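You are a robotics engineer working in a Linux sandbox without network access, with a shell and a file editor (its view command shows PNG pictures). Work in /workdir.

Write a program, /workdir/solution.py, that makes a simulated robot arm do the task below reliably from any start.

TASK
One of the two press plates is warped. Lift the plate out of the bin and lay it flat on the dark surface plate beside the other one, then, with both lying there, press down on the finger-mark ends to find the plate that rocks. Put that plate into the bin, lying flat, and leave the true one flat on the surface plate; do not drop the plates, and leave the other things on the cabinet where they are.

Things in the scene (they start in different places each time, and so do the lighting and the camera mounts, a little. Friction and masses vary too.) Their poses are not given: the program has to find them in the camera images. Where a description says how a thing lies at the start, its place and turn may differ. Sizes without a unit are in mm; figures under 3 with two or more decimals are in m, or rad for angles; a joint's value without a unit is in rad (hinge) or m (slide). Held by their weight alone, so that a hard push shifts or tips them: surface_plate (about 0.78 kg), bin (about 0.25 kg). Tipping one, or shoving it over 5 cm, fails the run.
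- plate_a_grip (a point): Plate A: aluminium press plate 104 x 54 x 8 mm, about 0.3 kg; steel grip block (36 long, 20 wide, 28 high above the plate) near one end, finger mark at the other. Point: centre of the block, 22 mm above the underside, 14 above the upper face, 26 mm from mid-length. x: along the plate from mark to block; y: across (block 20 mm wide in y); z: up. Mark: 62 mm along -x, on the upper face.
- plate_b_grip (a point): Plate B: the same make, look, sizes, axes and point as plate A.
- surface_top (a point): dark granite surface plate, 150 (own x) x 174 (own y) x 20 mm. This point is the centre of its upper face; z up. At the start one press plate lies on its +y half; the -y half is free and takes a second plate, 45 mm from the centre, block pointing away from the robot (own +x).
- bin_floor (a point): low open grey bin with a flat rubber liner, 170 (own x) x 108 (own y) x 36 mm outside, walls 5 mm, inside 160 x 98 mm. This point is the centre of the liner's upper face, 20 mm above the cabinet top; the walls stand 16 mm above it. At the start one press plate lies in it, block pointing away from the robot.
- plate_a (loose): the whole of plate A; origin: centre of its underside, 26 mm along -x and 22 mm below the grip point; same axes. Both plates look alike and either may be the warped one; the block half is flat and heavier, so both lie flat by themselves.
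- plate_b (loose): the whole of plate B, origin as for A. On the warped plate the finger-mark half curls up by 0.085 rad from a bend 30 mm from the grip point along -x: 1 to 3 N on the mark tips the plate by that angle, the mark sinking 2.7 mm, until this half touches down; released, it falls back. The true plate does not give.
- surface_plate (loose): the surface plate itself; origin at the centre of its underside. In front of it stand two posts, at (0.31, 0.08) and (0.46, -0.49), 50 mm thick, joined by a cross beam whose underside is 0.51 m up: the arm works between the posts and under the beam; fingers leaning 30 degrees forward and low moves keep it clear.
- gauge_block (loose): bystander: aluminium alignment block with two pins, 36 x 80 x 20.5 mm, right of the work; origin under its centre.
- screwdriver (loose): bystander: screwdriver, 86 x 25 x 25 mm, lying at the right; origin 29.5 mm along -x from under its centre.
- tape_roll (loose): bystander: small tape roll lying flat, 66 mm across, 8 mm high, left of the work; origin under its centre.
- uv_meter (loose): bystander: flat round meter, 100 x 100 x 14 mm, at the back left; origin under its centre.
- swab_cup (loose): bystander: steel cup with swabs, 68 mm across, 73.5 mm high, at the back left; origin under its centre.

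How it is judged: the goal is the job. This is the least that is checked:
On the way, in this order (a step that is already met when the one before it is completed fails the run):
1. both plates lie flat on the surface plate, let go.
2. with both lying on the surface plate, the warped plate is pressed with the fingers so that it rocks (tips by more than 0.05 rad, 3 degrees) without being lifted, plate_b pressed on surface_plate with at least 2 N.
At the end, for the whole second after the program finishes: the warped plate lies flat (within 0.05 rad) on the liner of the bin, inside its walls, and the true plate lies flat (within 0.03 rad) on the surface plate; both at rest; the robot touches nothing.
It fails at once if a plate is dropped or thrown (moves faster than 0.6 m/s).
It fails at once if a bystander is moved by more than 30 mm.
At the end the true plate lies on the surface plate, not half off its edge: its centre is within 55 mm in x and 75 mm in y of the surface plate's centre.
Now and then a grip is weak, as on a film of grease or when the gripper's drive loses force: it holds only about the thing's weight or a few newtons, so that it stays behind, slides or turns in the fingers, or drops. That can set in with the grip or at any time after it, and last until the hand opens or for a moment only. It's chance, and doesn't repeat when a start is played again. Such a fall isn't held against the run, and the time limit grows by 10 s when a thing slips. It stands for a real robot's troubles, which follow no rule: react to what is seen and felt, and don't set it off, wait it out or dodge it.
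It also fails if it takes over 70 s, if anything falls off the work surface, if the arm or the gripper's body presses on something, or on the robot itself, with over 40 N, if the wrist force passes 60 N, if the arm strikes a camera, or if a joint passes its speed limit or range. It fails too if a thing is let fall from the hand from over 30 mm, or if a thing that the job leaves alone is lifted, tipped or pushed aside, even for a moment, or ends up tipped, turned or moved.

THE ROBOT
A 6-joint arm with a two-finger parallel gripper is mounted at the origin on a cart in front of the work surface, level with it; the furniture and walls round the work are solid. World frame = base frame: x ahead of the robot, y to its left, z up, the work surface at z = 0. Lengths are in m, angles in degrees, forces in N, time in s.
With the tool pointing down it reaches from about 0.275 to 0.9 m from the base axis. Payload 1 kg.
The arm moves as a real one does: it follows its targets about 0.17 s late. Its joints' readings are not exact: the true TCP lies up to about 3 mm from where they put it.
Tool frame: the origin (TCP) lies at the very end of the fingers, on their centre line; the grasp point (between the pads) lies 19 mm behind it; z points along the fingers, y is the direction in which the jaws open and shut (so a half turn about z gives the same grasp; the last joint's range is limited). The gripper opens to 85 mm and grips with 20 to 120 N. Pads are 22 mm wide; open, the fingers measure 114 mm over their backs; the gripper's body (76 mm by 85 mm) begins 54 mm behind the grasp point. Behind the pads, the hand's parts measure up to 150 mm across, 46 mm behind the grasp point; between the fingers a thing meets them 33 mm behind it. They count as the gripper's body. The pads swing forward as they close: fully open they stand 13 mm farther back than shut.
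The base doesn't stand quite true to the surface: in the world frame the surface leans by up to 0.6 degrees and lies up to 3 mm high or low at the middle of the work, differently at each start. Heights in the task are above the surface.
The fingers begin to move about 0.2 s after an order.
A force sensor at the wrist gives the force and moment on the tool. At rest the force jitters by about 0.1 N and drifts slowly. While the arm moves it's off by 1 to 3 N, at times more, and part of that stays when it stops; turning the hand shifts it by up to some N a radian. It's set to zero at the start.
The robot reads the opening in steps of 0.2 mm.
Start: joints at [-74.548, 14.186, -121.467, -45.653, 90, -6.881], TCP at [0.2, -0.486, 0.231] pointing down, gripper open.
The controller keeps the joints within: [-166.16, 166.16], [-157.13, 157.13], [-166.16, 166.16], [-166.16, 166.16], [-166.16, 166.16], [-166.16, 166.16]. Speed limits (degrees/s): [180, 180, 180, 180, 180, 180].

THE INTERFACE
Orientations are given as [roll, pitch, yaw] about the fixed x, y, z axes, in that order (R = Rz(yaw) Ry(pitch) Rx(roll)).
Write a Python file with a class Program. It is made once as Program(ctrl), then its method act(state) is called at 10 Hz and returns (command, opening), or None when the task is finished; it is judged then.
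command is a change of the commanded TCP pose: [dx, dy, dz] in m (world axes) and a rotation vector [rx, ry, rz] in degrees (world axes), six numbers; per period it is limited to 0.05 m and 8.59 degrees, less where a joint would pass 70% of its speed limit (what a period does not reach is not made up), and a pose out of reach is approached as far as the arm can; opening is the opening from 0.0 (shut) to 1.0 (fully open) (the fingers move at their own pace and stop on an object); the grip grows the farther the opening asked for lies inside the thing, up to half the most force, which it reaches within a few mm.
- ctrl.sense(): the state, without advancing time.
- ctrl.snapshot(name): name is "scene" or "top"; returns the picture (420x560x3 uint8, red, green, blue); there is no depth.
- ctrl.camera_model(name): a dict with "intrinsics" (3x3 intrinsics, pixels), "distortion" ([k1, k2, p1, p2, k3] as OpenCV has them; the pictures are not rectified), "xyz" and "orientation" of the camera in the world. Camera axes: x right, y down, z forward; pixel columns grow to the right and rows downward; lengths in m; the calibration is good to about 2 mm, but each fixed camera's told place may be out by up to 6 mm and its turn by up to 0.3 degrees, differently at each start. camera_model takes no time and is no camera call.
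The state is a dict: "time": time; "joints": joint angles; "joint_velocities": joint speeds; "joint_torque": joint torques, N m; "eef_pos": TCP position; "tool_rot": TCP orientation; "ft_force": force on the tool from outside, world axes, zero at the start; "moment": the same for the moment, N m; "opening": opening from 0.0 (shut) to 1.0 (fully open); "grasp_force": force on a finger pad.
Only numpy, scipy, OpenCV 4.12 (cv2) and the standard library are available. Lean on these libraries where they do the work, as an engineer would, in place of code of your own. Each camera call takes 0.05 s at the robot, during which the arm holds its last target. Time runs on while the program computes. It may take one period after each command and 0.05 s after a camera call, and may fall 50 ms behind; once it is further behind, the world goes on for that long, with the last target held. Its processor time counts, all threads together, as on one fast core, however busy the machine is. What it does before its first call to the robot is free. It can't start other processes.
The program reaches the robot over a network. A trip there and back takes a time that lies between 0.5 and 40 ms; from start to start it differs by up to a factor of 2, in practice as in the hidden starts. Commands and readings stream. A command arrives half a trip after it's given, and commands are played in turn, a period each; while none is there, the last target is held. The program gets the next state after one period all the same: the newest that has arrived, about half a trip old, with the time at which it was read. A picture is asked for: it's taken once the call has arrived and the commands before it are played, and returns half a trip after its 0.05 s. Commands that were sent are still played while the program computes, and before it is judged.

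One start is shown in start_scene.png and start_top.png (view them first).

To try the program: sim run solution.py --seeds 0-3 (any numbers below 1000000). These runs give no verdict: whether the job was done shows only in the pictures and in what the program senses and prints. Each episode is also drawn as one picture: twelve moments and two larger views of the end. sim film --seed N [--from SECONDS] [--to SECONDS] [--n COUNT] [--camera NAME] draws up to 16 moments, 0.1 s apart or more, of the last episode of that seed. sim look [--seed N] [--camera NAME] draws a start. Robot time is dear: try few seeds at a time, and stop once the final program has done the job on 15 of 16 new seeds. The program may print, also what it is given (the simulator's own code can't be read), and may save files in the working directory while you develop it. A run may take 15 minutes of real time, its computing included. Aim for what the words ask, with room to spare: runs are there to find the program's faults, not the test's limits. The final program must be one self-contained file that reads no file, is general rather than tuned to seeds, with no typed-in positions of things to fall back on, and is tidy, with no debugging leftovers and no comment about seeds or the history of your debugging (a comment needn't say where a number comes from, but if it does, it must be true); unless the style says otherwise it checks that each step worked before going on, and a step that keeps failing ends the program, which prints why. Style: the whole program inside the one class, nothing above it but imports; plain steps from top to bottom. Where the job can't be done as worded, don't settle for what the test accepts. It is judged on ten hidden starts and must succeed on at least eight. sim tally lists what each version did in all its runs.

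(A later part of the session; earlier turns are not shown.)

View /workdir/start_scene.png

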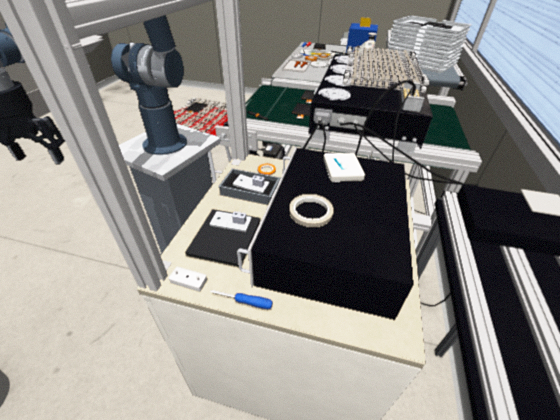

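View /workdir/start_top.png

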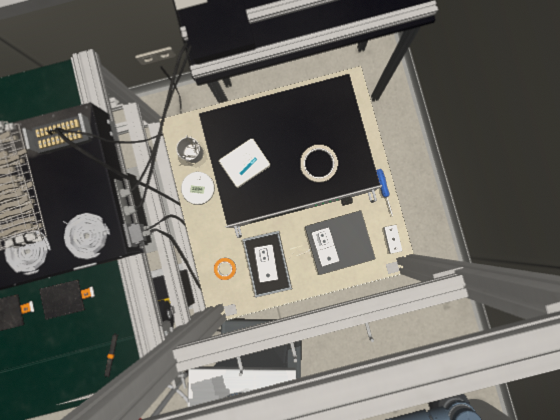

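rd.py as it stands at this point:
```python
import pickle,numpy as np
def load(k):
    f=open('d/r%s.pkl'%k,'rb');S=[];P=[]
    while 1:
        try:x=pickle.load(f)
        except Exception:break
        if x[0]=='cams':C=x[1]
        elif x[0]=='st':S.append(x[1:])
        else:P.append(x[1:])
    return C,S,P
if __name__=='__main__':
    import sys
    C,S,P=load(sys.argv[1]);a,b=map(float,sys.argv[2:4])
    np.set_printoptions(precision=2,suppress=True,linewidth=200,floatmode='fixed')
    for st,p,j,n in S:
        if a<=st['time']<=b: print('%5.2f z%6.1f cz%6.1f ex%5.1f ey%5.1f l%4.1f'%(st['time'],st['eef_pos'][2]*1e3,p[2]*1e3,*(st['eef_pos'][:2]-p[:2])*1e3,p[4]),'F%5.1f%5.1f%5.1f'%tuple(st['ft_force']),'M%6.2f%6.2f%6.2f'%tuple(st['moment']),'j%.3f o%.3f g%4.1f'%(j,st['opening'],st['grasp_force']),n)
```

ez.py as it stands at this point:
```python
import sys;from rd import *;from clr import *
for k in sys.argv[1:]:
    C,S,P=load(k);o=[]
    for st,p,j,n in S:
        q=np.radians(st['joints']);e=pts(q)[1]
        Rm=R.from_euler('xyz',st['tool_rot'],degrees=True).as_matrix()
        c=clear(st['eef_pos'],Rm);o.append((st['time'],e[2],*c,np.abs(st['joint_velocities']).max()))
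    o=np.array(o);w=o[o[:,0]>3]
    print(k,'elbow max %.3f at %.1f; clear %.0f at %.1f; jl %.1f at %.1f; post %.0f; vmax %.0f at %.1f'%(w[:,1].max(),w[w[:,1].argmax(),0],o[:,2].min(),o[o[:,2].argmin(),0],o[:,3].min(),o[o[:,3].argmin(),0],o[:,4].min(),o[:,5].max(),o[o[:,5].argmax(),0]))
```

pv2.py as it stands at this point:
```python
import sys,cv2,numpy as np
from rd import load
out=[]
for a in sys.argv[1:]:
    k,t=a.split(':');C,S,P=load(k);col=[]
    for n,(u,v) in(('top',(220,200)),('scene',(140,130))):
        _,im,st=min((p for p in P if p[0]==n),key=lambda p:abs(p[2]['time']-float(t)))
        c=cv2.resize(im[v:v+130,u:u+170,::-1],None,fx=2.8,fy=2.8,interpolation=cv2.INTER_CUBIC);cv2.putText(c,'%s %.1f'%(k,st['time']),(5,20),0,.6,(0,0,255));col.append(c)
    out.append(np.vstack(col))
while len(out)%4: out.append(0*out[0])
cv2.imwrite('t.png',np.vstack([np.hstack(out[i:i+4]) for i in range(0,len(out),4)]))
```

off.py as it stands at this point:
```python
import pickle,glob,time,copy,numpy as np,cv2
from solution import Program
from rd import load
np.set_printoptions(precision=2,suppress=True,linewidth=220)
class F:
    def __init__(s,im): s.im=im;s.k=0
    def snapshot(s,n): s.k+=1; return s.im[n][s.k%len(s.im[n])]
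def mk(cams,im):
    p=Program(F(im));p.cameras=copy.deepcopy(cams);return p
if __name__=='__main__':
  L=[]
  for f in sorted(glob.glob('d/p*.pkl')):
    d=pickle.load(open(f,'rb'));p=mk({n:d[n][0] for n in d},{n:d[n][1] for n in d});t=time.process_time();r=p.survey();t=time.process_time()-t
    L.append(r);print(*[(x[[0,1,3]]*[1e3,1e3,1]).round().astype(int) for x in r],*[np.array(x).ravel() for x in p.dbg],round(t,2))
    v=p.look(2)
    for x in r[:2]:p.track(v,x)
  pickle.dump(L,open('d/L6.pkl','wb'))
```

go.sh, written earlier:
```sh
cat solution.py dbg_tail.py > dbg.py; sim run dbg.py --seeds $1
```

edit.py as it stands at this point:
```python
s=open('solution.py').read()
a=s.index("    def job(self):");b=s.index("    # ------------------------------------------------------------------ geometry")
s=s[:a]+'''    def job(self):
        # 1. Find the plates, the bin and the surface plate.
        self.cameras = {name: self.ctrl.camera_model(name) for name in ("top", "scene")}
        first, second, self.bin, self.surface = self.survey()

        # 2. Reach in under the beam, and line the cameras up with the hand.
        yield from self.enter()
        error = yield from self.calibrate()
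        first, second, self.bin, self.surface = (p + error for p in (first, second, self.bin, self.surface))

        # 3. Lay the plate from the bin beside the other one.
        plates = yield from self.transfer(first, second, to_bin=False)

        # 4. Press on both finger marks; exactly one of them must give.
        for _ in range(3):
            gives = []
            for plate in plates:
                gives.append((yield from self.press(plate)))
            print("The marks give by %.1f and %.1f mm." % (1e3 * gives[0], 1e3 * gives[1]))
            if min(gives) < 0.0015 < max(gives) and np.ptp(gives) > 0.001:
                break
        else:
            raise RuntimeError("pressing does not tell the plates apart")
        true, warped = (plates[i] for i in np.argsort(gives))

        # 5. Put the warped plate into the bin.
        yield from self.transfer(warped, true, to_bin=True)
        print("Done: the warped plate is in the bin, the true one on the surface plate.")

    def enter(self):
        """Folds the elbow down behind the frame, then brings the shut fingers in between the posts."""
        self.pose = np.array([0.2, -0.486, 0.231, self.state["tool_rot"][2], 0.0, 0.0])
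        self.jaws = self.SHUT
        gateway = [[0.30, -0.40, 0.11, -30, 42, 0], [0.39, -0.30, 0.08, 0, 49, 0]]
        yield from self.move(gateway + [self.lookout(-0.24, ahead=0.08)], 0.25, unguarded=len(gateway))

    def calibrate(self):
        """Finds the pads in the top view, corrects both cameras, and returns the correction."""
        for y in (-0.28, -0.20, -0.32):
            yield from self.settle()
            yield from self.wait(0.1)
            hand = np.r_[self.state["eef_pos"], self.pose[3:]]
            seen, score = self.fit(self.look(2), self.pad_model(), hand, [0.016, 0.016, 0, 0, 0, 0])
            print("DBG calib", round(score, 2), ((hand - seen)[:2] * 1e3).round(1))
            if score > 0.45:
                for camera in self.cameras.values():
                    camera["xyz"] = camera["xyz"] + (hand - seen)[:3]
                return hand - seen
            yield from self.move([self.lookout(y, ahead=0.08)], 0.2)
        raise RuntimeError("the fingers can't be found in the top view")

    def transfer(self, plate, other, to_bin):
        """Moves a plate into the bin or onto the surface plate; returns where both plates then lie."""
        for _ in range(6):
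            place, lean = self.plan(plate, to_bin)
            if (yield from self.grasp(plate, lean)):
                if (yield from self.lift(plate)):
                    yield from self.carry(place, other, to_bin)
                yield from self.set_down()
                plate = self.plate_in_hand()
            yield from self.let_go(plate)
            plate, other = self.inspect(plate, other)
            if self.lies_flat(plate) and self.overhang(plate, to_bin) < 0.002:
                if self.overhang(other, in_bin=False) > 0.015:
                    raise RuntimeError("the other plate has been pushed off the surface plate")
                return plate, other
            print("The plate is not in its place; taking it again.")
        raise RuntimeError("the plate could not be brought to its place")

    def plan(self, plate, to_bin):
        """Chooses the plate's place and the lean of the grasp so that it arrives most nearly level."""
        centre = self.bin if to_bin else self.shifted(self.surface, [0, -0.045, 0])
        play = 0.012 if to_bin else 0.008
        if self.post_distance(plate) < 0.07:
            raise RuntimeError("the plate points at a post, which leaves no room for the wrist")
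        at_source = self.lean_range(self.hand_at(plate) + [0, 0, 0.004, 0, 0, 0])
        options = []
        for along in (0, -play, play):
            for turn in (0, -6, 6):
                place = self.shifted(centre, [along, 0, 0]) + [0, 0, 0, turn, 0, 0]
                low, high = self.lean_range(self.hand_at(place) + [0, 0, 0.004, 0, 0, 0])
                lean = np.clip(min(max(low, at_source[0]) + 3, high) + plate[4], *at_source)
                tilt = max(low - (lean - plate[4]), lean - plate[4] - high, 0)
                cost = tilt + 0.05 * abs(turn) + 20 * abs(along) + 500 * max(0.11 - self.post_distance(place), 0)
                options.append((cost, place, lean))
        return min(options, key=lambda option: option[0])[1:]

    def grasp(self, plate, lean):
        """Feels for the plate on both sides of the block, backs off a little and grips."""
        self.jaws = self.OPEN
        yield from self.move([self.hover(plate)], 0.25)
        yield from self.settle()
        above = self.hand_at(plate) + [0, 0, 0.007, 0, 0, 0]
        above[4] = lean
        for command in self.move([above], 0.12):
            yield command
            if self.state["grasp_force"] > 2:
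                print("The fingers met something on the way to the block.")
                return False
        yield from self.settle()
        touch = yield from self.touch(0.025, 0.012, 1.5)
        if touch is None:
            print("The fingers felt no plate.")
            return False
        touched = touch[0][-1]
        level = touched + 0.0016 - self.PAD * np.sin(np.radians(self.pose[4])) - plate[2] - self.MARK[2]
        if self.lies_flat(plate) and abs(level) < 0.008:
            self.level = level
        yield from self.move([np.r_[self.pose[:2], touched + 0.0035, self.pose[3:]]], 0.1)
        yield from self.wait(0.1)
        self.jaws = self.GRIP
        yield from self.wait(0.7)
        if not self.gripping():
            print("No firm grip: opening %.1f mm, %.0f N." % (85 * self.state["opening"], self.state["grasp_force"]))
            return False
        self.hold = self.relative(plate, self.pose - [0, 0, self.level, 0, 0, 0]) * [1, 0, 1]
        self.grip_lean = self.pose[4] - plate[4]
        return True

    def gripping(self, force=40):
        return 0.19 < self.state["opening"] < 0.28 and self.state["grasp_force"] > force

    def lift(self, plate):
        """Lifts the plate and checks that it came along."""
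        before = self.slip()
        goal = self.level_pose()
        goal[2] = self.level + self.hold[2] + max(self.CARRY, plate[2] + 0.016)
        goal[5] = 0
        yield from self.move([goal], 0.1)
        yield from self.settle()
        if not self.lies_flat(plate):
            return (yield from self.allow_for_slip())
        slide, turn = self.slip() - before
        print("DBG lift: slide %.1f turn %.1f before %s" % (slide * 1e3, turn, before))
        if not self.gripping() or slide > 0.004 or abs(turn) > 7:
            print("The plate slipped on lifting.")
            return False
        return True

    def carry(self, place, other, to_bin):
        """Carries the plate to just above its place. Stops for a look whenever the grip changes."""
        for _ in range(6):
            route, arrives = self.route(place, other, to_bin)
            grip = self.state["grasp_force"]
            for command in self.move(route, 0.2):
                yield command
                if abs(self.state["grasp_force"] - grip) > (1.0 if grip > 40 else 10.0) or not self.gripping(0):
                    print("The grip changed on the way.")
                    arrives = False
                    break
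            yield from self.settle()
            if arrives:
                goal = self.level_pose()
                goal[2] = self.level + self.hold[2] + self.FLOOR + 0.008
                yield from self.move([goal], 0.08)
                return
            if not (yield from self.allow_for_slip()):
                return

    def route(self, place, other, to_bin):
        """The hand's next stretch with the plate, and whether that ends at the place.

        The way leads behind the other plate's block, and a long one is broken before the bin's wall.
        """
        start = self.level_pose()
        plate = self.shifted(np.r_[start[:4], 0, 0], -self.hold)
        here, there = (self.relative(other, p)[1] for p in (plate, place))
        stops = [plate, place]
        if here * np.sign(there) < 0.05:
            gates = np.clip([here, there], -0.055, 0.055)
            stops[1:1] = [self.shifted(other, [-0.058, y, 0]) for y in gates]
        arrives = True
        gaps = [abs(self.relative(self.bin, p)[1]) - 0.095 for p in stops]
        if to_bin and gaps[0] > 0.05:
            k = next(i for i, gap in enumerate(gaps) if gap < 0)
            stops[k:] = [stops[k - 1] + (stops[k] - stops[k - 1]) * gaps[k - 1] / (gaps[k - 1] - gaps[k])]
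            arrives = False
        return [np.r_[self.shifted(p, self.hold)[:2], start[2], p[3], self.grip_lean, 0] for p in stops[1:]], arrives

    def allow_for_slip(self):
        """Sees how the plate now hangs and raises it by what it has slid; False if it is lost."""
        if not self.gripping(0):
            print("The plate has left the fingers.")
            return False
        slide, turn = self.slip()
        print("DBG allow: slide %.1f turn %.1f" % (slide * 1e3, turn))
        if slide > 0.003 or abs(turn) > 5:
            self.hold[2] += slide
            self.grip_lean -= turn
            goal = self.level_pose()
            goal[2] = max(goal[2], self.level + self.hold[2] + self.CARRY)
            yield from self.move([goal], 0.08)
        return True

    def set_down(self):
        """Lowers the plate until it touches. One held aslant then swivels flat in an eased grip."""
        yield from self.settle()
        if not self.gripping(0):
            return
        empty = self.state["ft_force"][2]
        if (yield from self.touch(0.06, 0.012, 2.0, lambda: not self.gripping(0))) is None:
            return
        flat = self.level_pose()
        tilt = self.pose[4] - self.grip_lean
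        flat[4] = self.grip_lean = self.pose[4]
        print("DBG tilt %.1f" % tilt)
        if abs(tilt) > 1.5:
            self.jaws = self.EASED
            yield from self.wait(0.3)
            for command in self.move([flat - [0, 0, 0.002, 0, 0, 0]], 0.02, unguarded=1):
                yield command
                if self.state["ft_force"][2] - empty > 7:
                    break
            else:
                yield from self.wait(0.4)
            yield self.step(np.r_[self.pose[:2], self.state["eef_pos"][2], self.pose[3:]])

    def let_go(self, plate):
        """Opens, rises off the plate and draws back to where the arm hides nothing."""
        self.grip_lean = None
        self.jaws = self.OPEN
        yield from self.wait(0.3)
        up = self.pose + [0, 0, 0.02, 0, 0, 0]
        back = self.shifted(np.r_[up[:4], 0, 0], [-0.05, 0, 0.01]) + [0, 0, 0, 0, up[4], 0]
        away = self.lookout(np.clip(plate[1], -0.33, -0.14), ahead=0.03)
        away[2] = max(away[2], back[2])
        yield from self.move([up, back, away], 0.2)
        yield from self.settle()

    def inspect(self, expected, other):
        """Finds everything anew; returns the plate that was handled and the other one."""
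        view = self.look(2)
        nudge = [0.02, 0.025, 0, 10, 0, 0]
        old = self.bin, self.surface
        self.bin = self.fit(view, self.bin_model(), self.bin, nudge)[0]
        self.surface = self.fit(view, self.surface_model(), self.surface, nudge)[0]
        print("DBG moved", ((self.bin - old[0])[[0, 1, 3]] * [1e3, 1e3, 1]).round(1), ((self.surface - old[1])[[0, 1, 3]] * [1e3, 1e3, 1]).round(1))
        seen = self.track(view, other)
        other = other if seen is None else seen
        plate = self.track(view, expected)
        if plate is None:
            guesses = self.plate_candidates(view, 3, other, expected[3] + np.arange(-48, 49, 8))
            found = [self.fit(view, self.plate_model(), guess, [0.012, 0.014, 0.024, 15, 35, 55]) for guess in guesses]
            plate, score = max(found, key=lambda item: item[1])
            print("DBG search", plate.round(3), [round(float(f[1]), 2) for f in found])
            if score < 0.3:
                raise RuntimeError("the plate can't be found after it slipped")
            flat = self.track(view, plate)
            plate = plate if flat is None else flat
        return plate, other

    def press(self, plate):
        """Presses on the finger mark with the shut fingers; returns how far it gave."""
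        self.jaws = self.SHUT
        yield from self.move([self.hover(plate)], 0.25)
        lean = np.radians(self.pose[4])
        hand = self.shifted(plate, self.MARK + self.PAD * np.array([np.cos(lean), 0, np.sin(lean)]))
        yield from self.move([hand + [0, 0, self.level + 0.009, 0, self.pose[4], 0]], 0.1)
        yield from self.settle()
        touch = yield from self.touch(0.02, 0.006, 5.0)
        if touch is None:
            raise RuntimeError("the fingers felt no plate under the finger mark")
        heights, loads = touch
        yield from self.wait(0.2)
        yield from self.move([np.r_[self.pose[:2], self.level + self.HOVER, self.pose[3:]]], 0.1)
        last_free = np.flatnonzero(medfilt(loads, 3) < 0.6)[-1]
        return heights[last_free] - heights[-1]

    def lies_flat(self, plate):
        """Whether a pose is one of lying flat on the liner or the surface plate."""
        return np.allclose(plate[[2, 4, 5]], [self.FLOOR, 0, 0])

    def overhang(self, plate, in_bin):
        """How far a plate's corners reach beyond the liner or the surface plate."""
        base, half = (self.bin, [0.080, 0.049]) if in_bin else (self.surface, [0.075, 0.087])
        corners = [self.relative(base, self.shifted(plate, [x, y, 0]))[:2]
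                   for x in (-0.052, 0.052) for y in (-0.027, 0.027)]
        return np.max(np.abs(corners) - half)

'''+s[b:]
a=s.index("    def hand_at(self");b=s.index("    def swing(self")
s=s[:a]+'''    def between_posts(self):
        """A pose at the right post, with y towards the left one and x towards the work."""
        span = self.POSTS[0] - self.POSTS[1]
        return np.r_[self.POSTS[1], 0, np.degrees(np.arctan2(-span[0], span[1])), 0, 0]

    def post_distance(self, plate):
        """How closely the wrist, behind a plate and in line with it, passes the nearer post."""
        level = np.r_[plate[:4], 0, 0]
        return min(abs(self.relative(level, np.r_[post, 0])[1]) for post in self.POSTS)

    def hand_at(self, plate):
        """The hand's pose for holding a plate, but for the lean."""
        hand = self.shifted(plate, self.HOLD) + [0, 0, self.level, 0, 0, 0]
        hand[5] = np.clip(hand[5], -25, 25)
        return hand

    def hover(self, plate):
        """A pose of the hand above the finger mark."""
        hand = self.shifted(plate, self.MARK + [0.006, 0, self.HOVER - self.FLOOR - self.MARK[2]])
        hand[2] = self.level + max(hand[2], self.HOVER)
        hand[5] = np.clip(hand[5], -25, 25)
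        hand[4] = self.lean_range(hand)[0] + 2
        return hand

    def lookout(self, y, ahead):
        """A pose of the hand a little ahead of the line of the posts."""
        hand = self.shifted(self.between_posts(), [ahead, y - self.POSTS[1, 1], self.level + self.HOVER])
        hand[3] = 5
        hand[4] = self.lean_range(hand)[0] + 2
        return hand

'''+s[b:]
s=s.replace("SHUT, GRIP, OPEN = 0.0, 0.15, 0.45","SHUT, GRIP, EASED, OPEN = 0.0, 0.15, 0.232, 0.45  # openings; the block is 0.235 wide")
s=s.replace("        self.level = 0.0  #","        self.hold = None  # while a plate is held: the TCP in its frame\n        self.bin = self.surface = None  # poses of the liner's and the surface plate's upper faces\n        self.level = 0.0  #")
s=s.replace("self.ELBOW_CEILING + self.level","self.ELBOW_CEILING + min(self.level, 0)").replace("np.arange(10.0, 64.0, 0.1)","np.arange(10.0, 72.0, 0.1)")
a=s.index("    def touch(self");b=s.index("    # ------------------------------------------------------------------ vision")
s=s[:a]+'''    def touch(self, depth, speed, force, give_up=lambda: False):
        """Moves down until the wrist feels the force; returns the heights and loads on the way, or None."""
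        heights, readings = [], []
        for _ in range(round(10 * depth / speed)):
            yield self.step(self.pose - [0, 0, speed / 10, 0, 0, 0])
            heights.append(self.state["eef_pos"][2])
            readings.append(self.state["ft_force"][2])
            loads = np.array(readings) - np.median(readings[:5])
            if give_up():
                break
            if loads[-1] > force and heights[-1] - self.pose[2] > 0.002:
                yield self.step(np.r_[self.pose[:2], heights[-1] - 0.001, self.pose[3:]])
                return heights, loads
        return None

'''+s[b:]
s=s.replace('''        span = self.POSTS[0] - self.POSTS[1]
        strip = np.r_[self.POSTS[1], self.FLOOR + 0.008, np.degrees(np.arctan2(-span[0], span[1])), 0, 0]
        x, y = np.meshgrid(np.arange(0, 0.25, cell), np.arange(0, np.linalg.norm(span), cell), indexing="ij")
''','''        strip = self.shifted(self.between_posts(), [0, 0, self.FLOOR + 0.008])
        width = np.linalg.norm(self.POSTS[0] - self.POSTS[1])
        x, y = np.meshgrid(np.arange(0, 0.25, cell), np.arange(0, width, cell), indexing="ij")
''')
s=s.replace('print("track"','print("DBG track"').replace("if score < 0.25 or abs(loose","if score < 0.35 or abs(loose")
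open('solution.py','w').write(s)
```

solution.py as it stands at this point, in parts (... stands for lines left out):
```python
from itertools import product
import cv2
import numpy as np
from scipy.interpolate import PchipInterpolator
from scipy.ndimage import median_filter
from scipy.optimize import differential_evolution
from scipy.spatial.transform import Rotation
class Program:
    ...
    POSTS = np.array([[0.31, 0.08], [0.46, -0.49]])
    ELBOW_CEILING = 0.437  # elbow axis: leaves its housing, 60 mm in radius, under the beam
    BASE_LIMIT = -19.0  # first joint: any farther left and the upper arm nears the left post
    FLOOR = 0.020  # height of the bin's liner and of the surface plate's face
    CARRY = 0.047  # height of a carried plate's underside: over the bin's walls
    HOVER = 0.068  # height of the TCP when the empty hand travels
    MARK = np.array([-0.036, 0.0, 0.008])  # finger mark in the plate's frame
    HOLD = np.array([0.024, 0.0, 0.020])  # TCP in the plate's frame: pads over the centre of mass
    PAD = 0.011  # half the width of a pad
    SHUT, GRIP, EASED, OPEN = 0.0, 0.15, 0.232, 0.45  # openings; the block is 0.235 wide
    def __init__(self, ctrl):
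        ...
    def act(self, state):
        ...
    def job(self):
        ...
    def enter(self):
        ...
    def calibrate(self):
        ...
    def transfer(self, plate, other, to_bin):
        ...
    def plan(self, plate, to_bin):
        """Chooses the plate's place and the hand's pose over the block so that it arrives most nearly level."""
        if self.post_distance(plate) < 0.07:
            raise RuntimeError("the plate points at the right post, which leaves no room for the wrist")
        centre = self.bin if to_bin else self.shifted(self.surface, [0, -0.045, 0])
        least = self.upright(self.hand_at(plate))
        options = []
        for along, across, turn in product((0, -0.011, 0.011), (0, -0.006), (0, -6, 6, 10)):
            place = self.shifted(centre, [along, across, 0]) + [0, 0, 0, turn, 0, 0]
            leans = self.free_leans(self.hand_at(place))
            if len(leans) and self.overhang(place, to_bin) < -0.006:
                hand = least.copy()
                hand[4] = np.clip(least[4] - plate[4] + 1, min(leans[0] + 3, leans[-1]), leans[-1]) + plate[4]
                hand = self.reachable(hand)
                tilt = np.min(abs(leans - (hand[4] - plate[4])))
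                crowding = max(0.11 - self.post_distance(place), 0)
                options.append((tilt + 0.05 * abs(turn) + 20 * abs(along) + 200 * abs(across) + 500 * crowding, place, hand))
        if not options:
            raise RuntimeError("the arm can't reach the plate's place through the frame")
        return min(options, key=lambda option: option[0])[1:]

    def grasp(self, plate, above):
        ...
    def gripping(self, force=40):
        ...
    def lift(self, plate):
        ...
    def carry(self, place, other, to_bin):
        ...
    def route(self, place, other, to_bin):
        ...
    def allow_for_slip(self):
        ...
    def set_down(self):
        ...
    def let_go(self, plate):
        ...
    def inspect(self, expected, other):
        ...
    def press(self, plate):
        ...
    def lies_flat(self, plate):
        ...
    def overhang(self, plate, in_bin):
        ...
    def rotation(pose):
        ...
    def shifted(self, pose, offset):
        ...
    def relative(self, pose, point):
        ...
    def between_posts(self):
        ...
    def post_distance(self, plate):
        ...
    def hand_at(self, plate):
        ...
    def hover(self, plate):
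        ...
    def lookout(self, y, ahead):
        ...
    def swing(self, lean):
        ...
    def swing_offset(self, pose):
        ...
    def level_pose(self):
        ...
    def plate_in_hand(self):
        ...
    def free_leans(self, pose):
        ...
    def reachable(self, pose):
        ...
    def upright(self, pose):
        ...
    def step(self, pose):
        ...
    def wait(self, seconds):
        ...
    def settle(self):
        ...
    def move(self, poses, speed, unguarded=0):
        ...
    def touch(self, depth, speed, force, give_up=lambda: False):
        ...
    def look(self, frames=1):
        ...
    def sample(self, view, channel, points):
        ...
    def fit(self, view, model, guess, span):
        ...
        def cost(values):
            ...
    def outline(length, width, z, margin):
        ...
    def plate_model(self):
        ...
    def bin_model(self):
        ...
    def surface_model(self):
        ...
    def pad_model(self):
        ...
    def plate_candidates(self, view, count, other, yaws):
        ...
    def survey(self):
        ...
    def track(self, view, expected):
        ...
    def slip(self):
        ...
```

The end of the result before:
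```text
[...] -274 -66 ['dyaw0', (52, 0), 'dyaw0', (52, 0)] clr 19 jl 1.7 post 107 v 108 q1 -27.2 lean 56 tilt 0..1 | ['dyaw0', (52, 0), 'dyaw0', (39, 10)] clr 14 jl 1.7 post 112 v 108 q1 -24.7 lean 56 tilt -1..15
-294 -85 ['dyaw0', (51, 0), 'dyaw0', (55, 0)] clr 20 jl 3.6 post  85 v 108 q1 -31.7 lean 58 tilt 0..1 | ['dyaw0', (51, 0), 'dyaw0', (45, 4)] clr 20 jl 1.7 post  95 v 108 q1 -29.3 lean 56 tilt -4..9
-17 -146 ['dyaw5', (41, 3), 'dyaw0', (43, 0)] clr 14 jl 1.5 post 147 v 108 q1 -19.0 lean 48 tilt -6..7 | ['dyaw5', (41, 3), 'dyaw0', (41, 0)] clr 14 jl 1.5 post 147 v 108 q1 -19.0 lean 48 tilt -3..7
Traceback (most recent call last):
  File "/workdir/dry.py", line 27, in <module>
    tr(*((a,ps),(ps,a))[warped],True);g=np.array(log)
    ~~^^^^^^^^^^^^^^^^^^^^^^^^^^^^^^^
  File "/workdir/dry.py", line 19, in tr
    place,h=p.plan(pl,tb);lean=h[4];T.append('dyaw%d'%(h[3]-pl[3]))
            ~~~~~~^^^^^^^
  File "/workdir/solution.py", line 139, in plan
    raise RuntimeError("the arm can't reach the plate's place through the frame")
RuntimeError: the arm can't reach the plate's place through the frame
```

```bash
cd /workdir; python3 - <<'E'
s=open('solution.py').read()
s=s.replace("for along, across, turn in product((0, -0.011, 0.011), (0, -0.006), (0, -6, 6, 10)):","for along, turn in product((0, -0.011, 0.011), (0, -6, 6, 12, 18)):").replace("[along, across, 0]) + [0, 0, 0, turn","[along, 0, 0]) + [0, 0, 0, turn")
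s=s.replace("0.05 * abs(turn) + 20 * abs(along) + 200 * abs(across) + 500","0.025 * turn ** 2 + 20 * abs(along) + 500")
open('solution.py','w').write(s)
E
python3 dry.py | tail -10; python3 rd.py 544978 9.3 10.9
```

```text
-274 -66 ['dyaw0', (52, 0), 'dyaw0', (52, 0)] clr 19 jl 1.7 post 107 v 108 q1 -27.2 lean 56 tilt 0..1 | ['dyaw0', (52, 0), 'dyaw0', (39, 10)] clr 14 jl 1.7 post 112 v 108 q1 -24.7 lean 56 tilt -1..15
-294 -85 ['dyaw0', (51, 0), 'dyaw0', (55, 0)] clr 20 jl 3.6 post  85 v 108 q1 -31.7 lean 58 tilt 0..1 | ['dyaw0', (51, 0), 'dyaw0', (45, 4)] clr 20 jl 1.7 post  95 v 108 q1 -29.3 lean 56 tilt -4..9
-17 -146 ['dyaw5', (41, 3), 'dyaw0', (43, 0)] clr 14 jl 1.5 post 147 v 108 q1 -19.0 lean 48 tilt -6..7 | ['dyaw5', (41, 3), 'dyaw0', (41, 0)] clr 14 jl 1.5 post 147 v 108 q1 -19.0 lean 48 tilt -3..7
0 -146 ['dyaw14', (43, 0), 'dyaw0', (45, 0)] clr 14 jl 1.5 post 147 v 108 q1 -19.0 lean 48 tilt -6..5 | ['dyaw14', (43, 0), 'dyaw0', (43, 0)] clr 14 jl 1.7 post 147 v 108 q1 -19.0 lean 48 tilt -5..5
0 -146 ['dyaw15', (35, 10), 'dyaw0', (42, -3)] clr 14 jl 1.3 post 147 v 108 q1 -19.0 lean 49 tilt -4..14 | ['dyaw15', (35, 10), 'dyaw0', (39, 0)] clr 14 jl 1.5 post 147 v 108 q1 -19.0 lean 49 tilt 0..14
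0 -146 ['dyaw7', (45, 1), 'dyaw0', (45, -2)] clr 14 jl 1.4 post 147 v 108 q1 -19.0 lean 50 tilt -8..5 | ['dyaw7', (45, 1), 'dyaw0', (43, 0)] clr 14 jl 1.5 post 147 v 108 q1 -19.0 lean 50 tilt -7..5
-210 3 ['dyaw0', (43, 0), 'dyaw0', (43, 0)] clr 14 jl 1.4 post 147 v 108 q1 -19.0 lean 48 tilt 0..5 | ['dyaw0', (43, 0), 'dyaw15', (40, 0)] clr 14 jl 1.4 post 147 v 108 q1 -19.0 lean 48 tilt -10..5
-210 3 ['dyaw0', (45, 0), 'dyaw0', (45, 0)] clr 14 jl 1.5 post 147 v 108 q1 -19.1 lean 48 tilt 0..3 | ['dyaw0', (45, 0), 'dyaw16', (36, 5)] clr 14 jl 1.5 post 147 v 108 q1 -19.0 lean 48 tilt -7..9
-210 3 ['dyaw0', (46, 0), 'dyaw0', (46, 0)] clr 14 jl 1.7 post 147 v 108 q1 -19.0 lean 48 tilt 0..1 | ['dyaw0', (46, 0), 'dyaw15', (44, 0)] clr 14 jl 1.7 post 147 v 108 q1 -19.0 lean 48 tilt -10..3
-101 -299 ['dyaw0', (52, 0), 'dyaw0', (51, 0)] clr 20 jl 1.6 post   2 v 108 q1 -34.5 lean 57 tilt 0..2 | ['dyaw0', (52, 0), 'dyaw0', (51, 0)] clr 15 jl 1.6 post   2 v 108 q1 -34.5 lean 57 tilt 0..3
 9.32 z  40.3 cz  41.8 ex -0.4 ey  0.4 l47.2 F -3.8  0.5 -0.8 M -0.16  0.53  0.04 j0.150 o0.218 g62.9 transfer/lift/move
 9.59 z  40.3 cz  46.8 ex -0.4 ey  0.4 l47.2 F -3.3  0.8 -1.1 M -0.15  0.46  0.02 j0.150 o0.218 g62.8 transfer/lift/move
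 9.69 z  40.3 cz  53.5 ex -0.7 ey  0.4 l47.2 F -3.7  1.1 -3.0 M -0.22  0.72  0.08 j0.150 o0.218 g62.6 transfer/lift/move
 9.79 z  41.9 cz  60.3 ex -1.0 ey  0.0 l47.2 F -4.3  1.1 -5.0 M -0.38  1.04  0.10 j0.150 o0.218 g62.5 transfer/lift/move
 9.89 z  47.3 cz  65.2 ex -0.9 ey -0.1 l47.2 F -3.7  0.4 -4.5 M -0.38  1.03  0.09 j0.150 o0.218 g62.5 transfer/lift/move
 9.99 z  53.9 cz  67.0 ex -0.6 ey -0.0 l47.2 F -3.5  1.0 -4.4 M -0.38  1.02  0.09 j0.150 o0.218 g62.5 transfer/lift/move
10.09 z  60.2 cz  67.0 ex -0.5 ey  0.1 l47.2 F -4.2  0.4 -4.5 M -0.37  1.00  0.09 j0.150 o0.218 g62.5 transfer/lift/settle
10.19 z  64.5 cz  67.0 ex -0.4 ey  0.1 l47.2 F -4.7  0.5 -4.3 M -0.38  1.00  0.09 j0.150 o0.218 g62.5 transfer/lift/settle
10.29 z  66.4 cz  67.0 ex -0.1 ey  1.3 l47.2 F -4.5  1.1 -4.2 M -0.38  1.00  0.09 j0.150 o0.218 g62.5 transfer/carry
10.57 z  67.0 cz  67.0 ex  0.8 ey  4.5 l47.2 F -4.2  0.7 -4.2 M -0.38  1.01  0.09 j0.150 o0.218 g62.5 transfer/carry
10.67 z  66.8 cz  67.0 ex  0.7 ey  4.6 l47.2 F -4.6  0.7 -4.1 M -0.40  1.01  0.07 j0.150 o0.218 g65.6 transfer/carry/settle
10.77 z  67.1 cz  67.0 ex  0.4 ey  4.4 l47.2 F -4.9  1.1 -3.6 M -0.30  0.98  0.16 j0.150 o0.218 g65.6 transfer/carry/settle
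10.87 z  67.1 cz  67.0 ex  0.1 ey  2.4 l47.2 F -4.4  0.6 -3.6 M -0.38  0.99  0.08 j0.150 o0.218 g65.6 transfer/carry/settle
```

```bash
cd /workdir; sh go.sh 11,13 2>&1 | grep -v "drawn\|DBG track\|printed"; python3 ez.py 522273 558384
cat > drop_tail.py <<'E'

_Q=Program
class Program(_Q):
    # leaves the plate on the way once, then ends after the first transfer
    done=False
    def carry(s,place,other,to_bin):
        if s.done: return (yield from _Q.carry(s,place,other,to_bin))
        s.done=True
        key=int(s.ctrl.camera_model('top')['xyz'][0]*1e6)
        side=np.sign(s.relative(s.bin,place)[1]); start=s.level_pose()
        kind,off,back=CASES[key]
        p=s.shifted(s.bin,[back,side*(.0515+off),0]) if kind=='wall' else s.shifted(other,[-.06,off,0])
        r=[p] if kind=='wall' else [s.shifted(other,[-.06,.055,0]),p]
        yield from s.move([np.r_[s.shifted(x,s.hold)[:2],start[2],x[3],s.grip_lean,0] for x in r],.2)
        yield from s.settle()
        yield from s.touch(.06,.015,2.)
        s.jaws=s.OPEN
        yield from s.wait(.6)
    def press(s,p):
        raise RuntimeError('test over')
        yield
E
echo "CASES={550506:('wall',-.008,0),561352:('wall',.012,-.02),526913:('wall',.014,-.015),537791:('other',.025,0)}" > cases.py
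cat solution.py dbg_tail.py cases.py drop_tail.py > drop.py; sim run drop.py --seeds 0,1,3,5 | grep -v "printed"
```

```text
seed 11: ran (38.12 s, 0.17 s of it while the program computed)
  peaks (forces smoothed over 0.04 s; joint_speed as a share of its limit): {'wrist_N': 8.5, 'joint_speed': 0.59}
    log 522273
    DBG calib 0.73 [9.4 2.1]
    DBG lift: slide -0.3 turn 3.9 before [ 1.37821787e-05 -5.68839257e-01]
    DBG tilt -0.1
    DBG moved [ 0.2  0.5 -0.1] [0.2 0.  0.1]
    The marks give by 0.1 and 2.6 mm.
    DBG lift: slide 0.8 turn 1.5 before [ 9.29120168e-04 -2.08235277e+00]
    DBG allow: slide -0.6 turn -5.9
    DBG tilt 0.0
    DBG moved [-0.  -0.1 -0.1] [-0.1  0.2 -0. ]
    Done: the warped plate is in the bin, the true one on the surface plate.
seed 13: ran (42.48 s, 0.25 s of it while the program computed)
  peaks (forces smoothed over 0.04 s; joint_speed as a share of its limit): {'wrist_N': 8.47, 'joint_speed': 0.59}
    log 558384
    DBG calib 0.61 [-0.9 -1.3]
    DBG lift: slide 0.9 turn 1.5 before [ 5.57475094e-04 -1.46838506e+00]
    DBG tilt 3.2
    DBG moved [0.2 0.2 0.1] [ 0.   0.  -0.3]
    The marks give by 2.8 and 0.1 mm.
    DBG lift: slide 0.2 turn 2.9 before [ 1.31585425e-03 -2.61651425e+00]
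    DBG allow: slide 1.7 turn -3.1
    DBG tilt 0.0
    DBG moved [ 0.7  0.2 -0.1] [ 0.  -0.2  0.3]
    Done: the warped plate is in the bin, the true one on the surface plate.
2 run
522273 elbow max 0.435 at 10.2; clear 16 at 10.2; jl 0.5 at 23.7; post 146; vmax 106 at 1.6
558384 elbow max 0.437 at 13.6; clear 14 at 14.0; jl 0.7 at 8.8; post 146; vmax 106 at 1.7
seed 0: ran (27.99 s, 0.4 s of it while the program computed)
  peaks (forces smoothed over 0.04 s; joint_speed as a share of its limit): {'wrist_N': 6.3, 'joint_speed': 0.59}
    log 550506
    DBG calib 0.74 [-0.3 -0.1]
    DBG lift: slide -1.4 turn -1.2 before [ 0.00310416 -1.08334303]
    DBG moved [ 0.9 -0.3 -0.1] [-0.1  0.1  0.2]
    DBG track 0.55 0.56 [-0.2  0.   0.  -0.3  0.   0. ] [ 0.2  0.1  1.6  0.  -0.6  1.1]
    DBG track 0.36 0.43 [ 1.1 -3.1  0.   2.2  0.   0. ] [-0.4  2.  10.1  0.  -5.7 10.1]
    DBG search [ 0.523 -0.255  0.033 15.692 -2.5   28.893] [0.6, 0.16, 0.22]
    DBG track 0.36 0.43 [-0.1 -2.5  0.   2.9  0.   0. ] [-0.3  1.   8.1  0.  -6.6  4.3]
    The plate is not in its place; taking it again.
    DBG allow: slide 1.0 turn -0.8
    DBG tilt 0.0
    DBG moved [-0.6  1.1  0.3] [ 0.2 -0.1 -0.2]
    DBG track 0.55 0.56 [-0.5 -0.   0.  -0.1  0.   0. ] [ 0.3 -0.   1.8  0.  -0.7  0.8]
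    DBG track 0.57 0.6 [ 1.3 -0.5  0.   0.6  0.   0. ] [-0.6  0.4  1.8  0.  -3.1  2.7]
    Stopped: test over
seed 1: ran (16.87 s, 0.34 s of it while the program computed)
  peaks (forces smoothed over 0.04 s; joint_speed as a share of its limit): {'wrist_N': 9.47, 'joint_speed': 0.59}
    log 561352
    DBG calib 0.76 [ 6.4 -6.2]
    DBG lift: slide 1.7 turn -1.2 before [2.96278749e-04 7.75050502e-01]
    DBG moved [ 0.6 -0.2  0.3] [ 0.1 -0.  -0.2]
    DBG track 0.59 0.6 [ 0.8 -1.8  0.   0.7  0.   0. ] [-0.5  0.2  0.   0.  -1.8  1.1]
    DBG track 0.13 0.13 [ 7.2  4.8  0.  -0.3  0.   0. ] [-0.1 -0.3  1.7  0.  -2.8 -0.3]
    DBG search [  0.416  -0.139   0.     27.841 -26.85  -21.056] [0.2, 0.21, 0.19]
    Stopped: the plate can't be found after it slipped
seed 3: ran (35.56 s, 0.53 s of it while the program computed)
  peaks (forces smoothed over 0.04 s; joint_speed as a share of its limit): {'wrist_N': 8.57, 'joint_speed': 0.59}
    log 537791
    DBG calib 0.72 [3.6 6. ]
    No firm grip: opening 19.7 mm, 7 N.
    DBG moved [0.4 0.  0.1] [-0.1 -0.  -0.3]
    DBG track 0.62 0.62 [-0.  -0.   0.  -0.2  0.   0. ] [ 0.  -0.1 -0.   0.   0.1  0. ]
    DBG track 0.65 0.65 [ 0.4 -0.1  0.  -0.1  0.   0. ] [-0.1  0.4  0.2  0.  -0.7  1.7]
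    The plate is not in its place; taking it again.
    DBG lift: slide 5.2 turn 2.4 before [-0.00073843 -0.0124619 ]
    The plate slipped on lifting.
    DBG tilt 0.0
    DBG moved [ 0.9  0.3 -0.2] [ 0.1 -0.1  0. ]
    DBG track 0.62 0.62 [-0.1 -0.1  0.  -0.4  0.   0. ] [ 0.1  0.2 -0.1  0.   0.1  0.2]
    DBG track 0.64 0.65 [ 1.4 -0.7  0.  -0.4  0.   0. ] [-0.3  0.4  0.3  0.  -0.3  1.6]
    The plate is not in its place; taking it again.
    DBG lift: slide 0.3 turn -0.7 before [-1.86143535e-04  6.57437737e-01]
    DBG moved [ 0.3 -0.2 -0.2] [ 0.4 -0.5  1. ]
    DBG track 0.49 0.49 [ 0.3 -1.2  0.   2.4  0.   0. ] [-0.1 -0.3  0.5  0.  -0.5  0.1]
    DBG track 0.21 0.34 [-3.1  6.   0.   6.   0.   0. ] [ 3.7 -0.1  9.3  0.   1.  12.6]
    DBG search [4.8500e-01 6.0000e-03 2.9000e-02 1.0210e+01 1.2186e+01 1.3030e+01] [0.21, 0.25, 0.23]
    Stopped: the plate can't be found after it slipped
seed 5: ran (17.33 s, 0.31 s of it while the program computed)
  peaks (forces smoothed over 0.04 s; joint_speed as a share of its limit): {'wrist_N': 9.69, 'joint_speed': 0.59}
    log 526913
    DBG calib 0.72 [3.7 0.2]
    DBG lift: slide 1.4 turn 0.7 before [-0.00216498 -0.96382804]
    DBG moved [0.3 1.7 0.5] [-0.  -0.   0.1]
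    DBG track 0.57 0.62 [ 0.3 -0.6  0.   0.8  0.   0. ] [-0.6  0.4 -3.   0.  -0.6 -0.1]
    DBG track 0.16 0.2 [ 5.4 -5.6  0.   1.5  0.   0. ] [2.4 1.  3.4 0.  1.4 7.7]
    DBG search [  0.473   0.042   0.039  12.797 -19.907   3.64 ] [0.15, 0.19, 0.21]
    Stopped: the plate can't be found after it slipped
seed 0 drawn, picture: /workdir/pics/film_45_0.png
seed 1 drawn, picture: /workdir/pics/film_45_1.png
seed 3 drawn, picture: /workdir/pics/film_45_3.png
seed 5 drawn, picture: /workdir/pics/film_45_5.png
4 run
```

```bash
cd /workdir; python3 pv2.py 550506:16.5 561352:17 537791:36 526913:18; cp d/r550506.pkl d/rA.pkl; cp d/r561352.pkl d/rB.pkl; cp d/r537791.pkl d/rC.pkl; cp d/r526913.pkl d/rD.pkl
```

View /workdir/t.png

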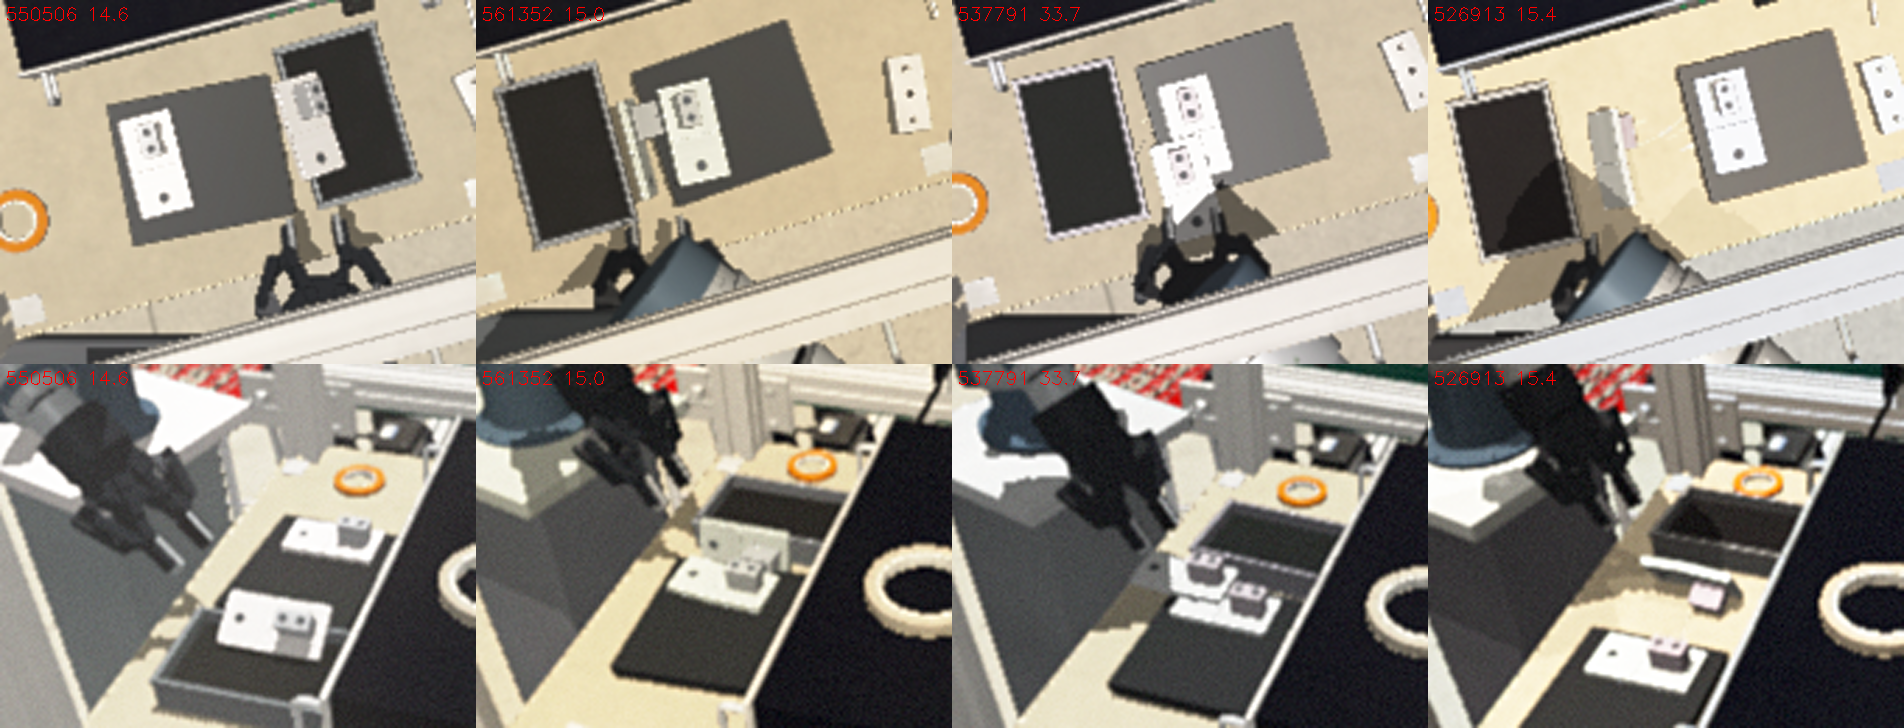

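```bash
cd /workdir; cat > srch.py <<'E'
from off import *
import io,contextlib
for k,cal,tt in(('A',(-.3,-.1),14.6),('B',(6.4,-6.2),15),('C',(3.6,6),33.7),('D',(3.7,.2),15.4)):
    C,S,P=load(k)
    def ims(t): return {n:[p[1] for p in P if p[0]==n and abs(p[2]['time']-t)<.15] for n in C}
    p=mk(C,ims(0));r=p.survey();e=np.r_[cal,0]*1e-3
    for c in p.cameras.values(): c['xyz']=c['xyz']+e
    other=r[1]+np.r_[e,0,0,0]
    p.ctrl=F(ims(tt));v=p.look(2)
    st=[s for s in S if 'carry' in s[3] and s[0]['time']<tt][-1];h=st[1]
    exp=p.shifted(np.r_[h[:2],.02,h[3],0,0],[-.024,0,0]);print(k,'exp',exp*[1e3,1e3,1e3,1,1,1])
    for d in([0,0],[.01,.015],[-.01,-.015]):
        t=time.process_time();x,s=p.fit(v,p.plate_model(),exp+np.r_[d,0,0,0,0],[.025,.03,.024,20,35,55]);print('  ',x*[1e3,1e3,1e3,1,1,1],round(s,2),round(time.process_time()-t,2))
    for g in p.plate_candidates(v,4,other,exp[3]+np.arange(-48,49,8)):
        x,s=p.fit(v,p.plate_model(),g,[.012,.014,.024,15,35,55]);print('  c',g[[0,1,3]]*[1e3,1e3,1],x*[1e3,1e3,1e3,1,1,1],round(s,2))
E
python3 srch.py
```

```text
A exp [ 522.11 -254.74   20.     16.22    0.      0.  ]
   [ 522.66 -255.09   33.47   15.86   -2.67   28.9 ] 0.6 0.07
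   [ 522.56 -255.16   33.38   16.09   -2.55   28.92] 0.6 0.08
   [ 522.56 -255.     33.66   15.99   -2.59   29.32] 0.6 0.1
  c [ 522.61 -256.38   16.22] [ 522.59 -254.82   33.49   15.93   -2.46   29.46] 0.6
  c [ 657.08 -264.42   16.22] [ 656.44 -266.12   23.85   18.34  -22.2   -13.83] 0.16
  c [ 483.41 -264.62    8.22] [ 477.87 -263.84   19.88    7.14    4.47    7.19] 0.22
  c [511.81 -89.63  16.22] [508.26 -91.32  16.34  13.92  -1.44  -7.66] 0.22
B exp [ 464.97 -116.62   20.     14.      0.      0.  ]
   [ 477.35 -126.77   26.82   12.49    3.86   48.2 ] 0.23 0.11
   [ 477.18 -126.86   26.82   11.97    3.28   48.01] 0.23 0.13
   [ 449.05 -128.34   27.85   10.07    6.2     9.09] 0.18 0.1
  c [594.47 -26.52  14.  ] [587.76 -39.14  19.94  20.23 -34.96 -26.46] 0.2
  c [ 424.07 -133.4    14.  ] [ 414.27 -138.33   -1.68   23.26  -23.59  -23.15] 0.22
  c [ 450.02 -192.75   14.  ] [ 440.74 -193.8    23.42   13.33   -2.9    -0.08] 0.19
  c [446.87  23.57  14.  ] [449.88  23.86  34.06  10.68 -21.24  18.29] 0.2
C exp [ 437.03 -185.97   20.     14.99    0.      0.  ]
   [ 435.61 -184.24   14.39    7.43  -22.53   11.02] 0.22 0.07
   [ 438.58 -184.24   28.42   14.8     0.83    1.21] 0.38 0.09
   [ 438.49 -184.24   28.47   15.26    0.47    1.24] 0.38 0.1
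  c [ 359.22 -107.04   22.99] [358.73 -94.85  28.76   8.04  13.07  -7.43] 0.21
  c [479.14   3.11   6.99] [485.2    5.61  28.81   9.94  11.88  12.53] 0.25
  c [445.75  -3.61  14.99] [454.91  -1.13  30.58  11.93  -4.6    7.26] 0.21
  c [ 452.47 -154.88   14.99] [ 447.56 -151.44   12.61   18.46   12.6    21.39] 0.21
D exp [ 465.41 -103.96   20.     11.41    0.      0.  ]
   [ 456.   -112.22   23.79   13.51    1.28    8.27] 0.22 0.1
   [491.02 -71.39  -3.09   8.45  -2.37  24.88] 0.21 0.09
   [ 469.78 -128.03   38.25   11.9     2.2     7.24] 0.19 0.11
  c [587.86  -1.37  19.41] [591.37  -3.09  40.42  18.84  -5.5  -10.18] 0.15
  c [548.26 -94.52  11.41] [548.07 -90.07  26.07  17.84   5.03  12.17] 0.19
  c [479.65  40.47  19.41] [473.14  41.8   38.54  12.85 -19.91   3.73] 0.21
  c [371.64  26.52  -4.59] [371.47  30.68  27.52  -4.    11.07  14.5 ] 0.18
```

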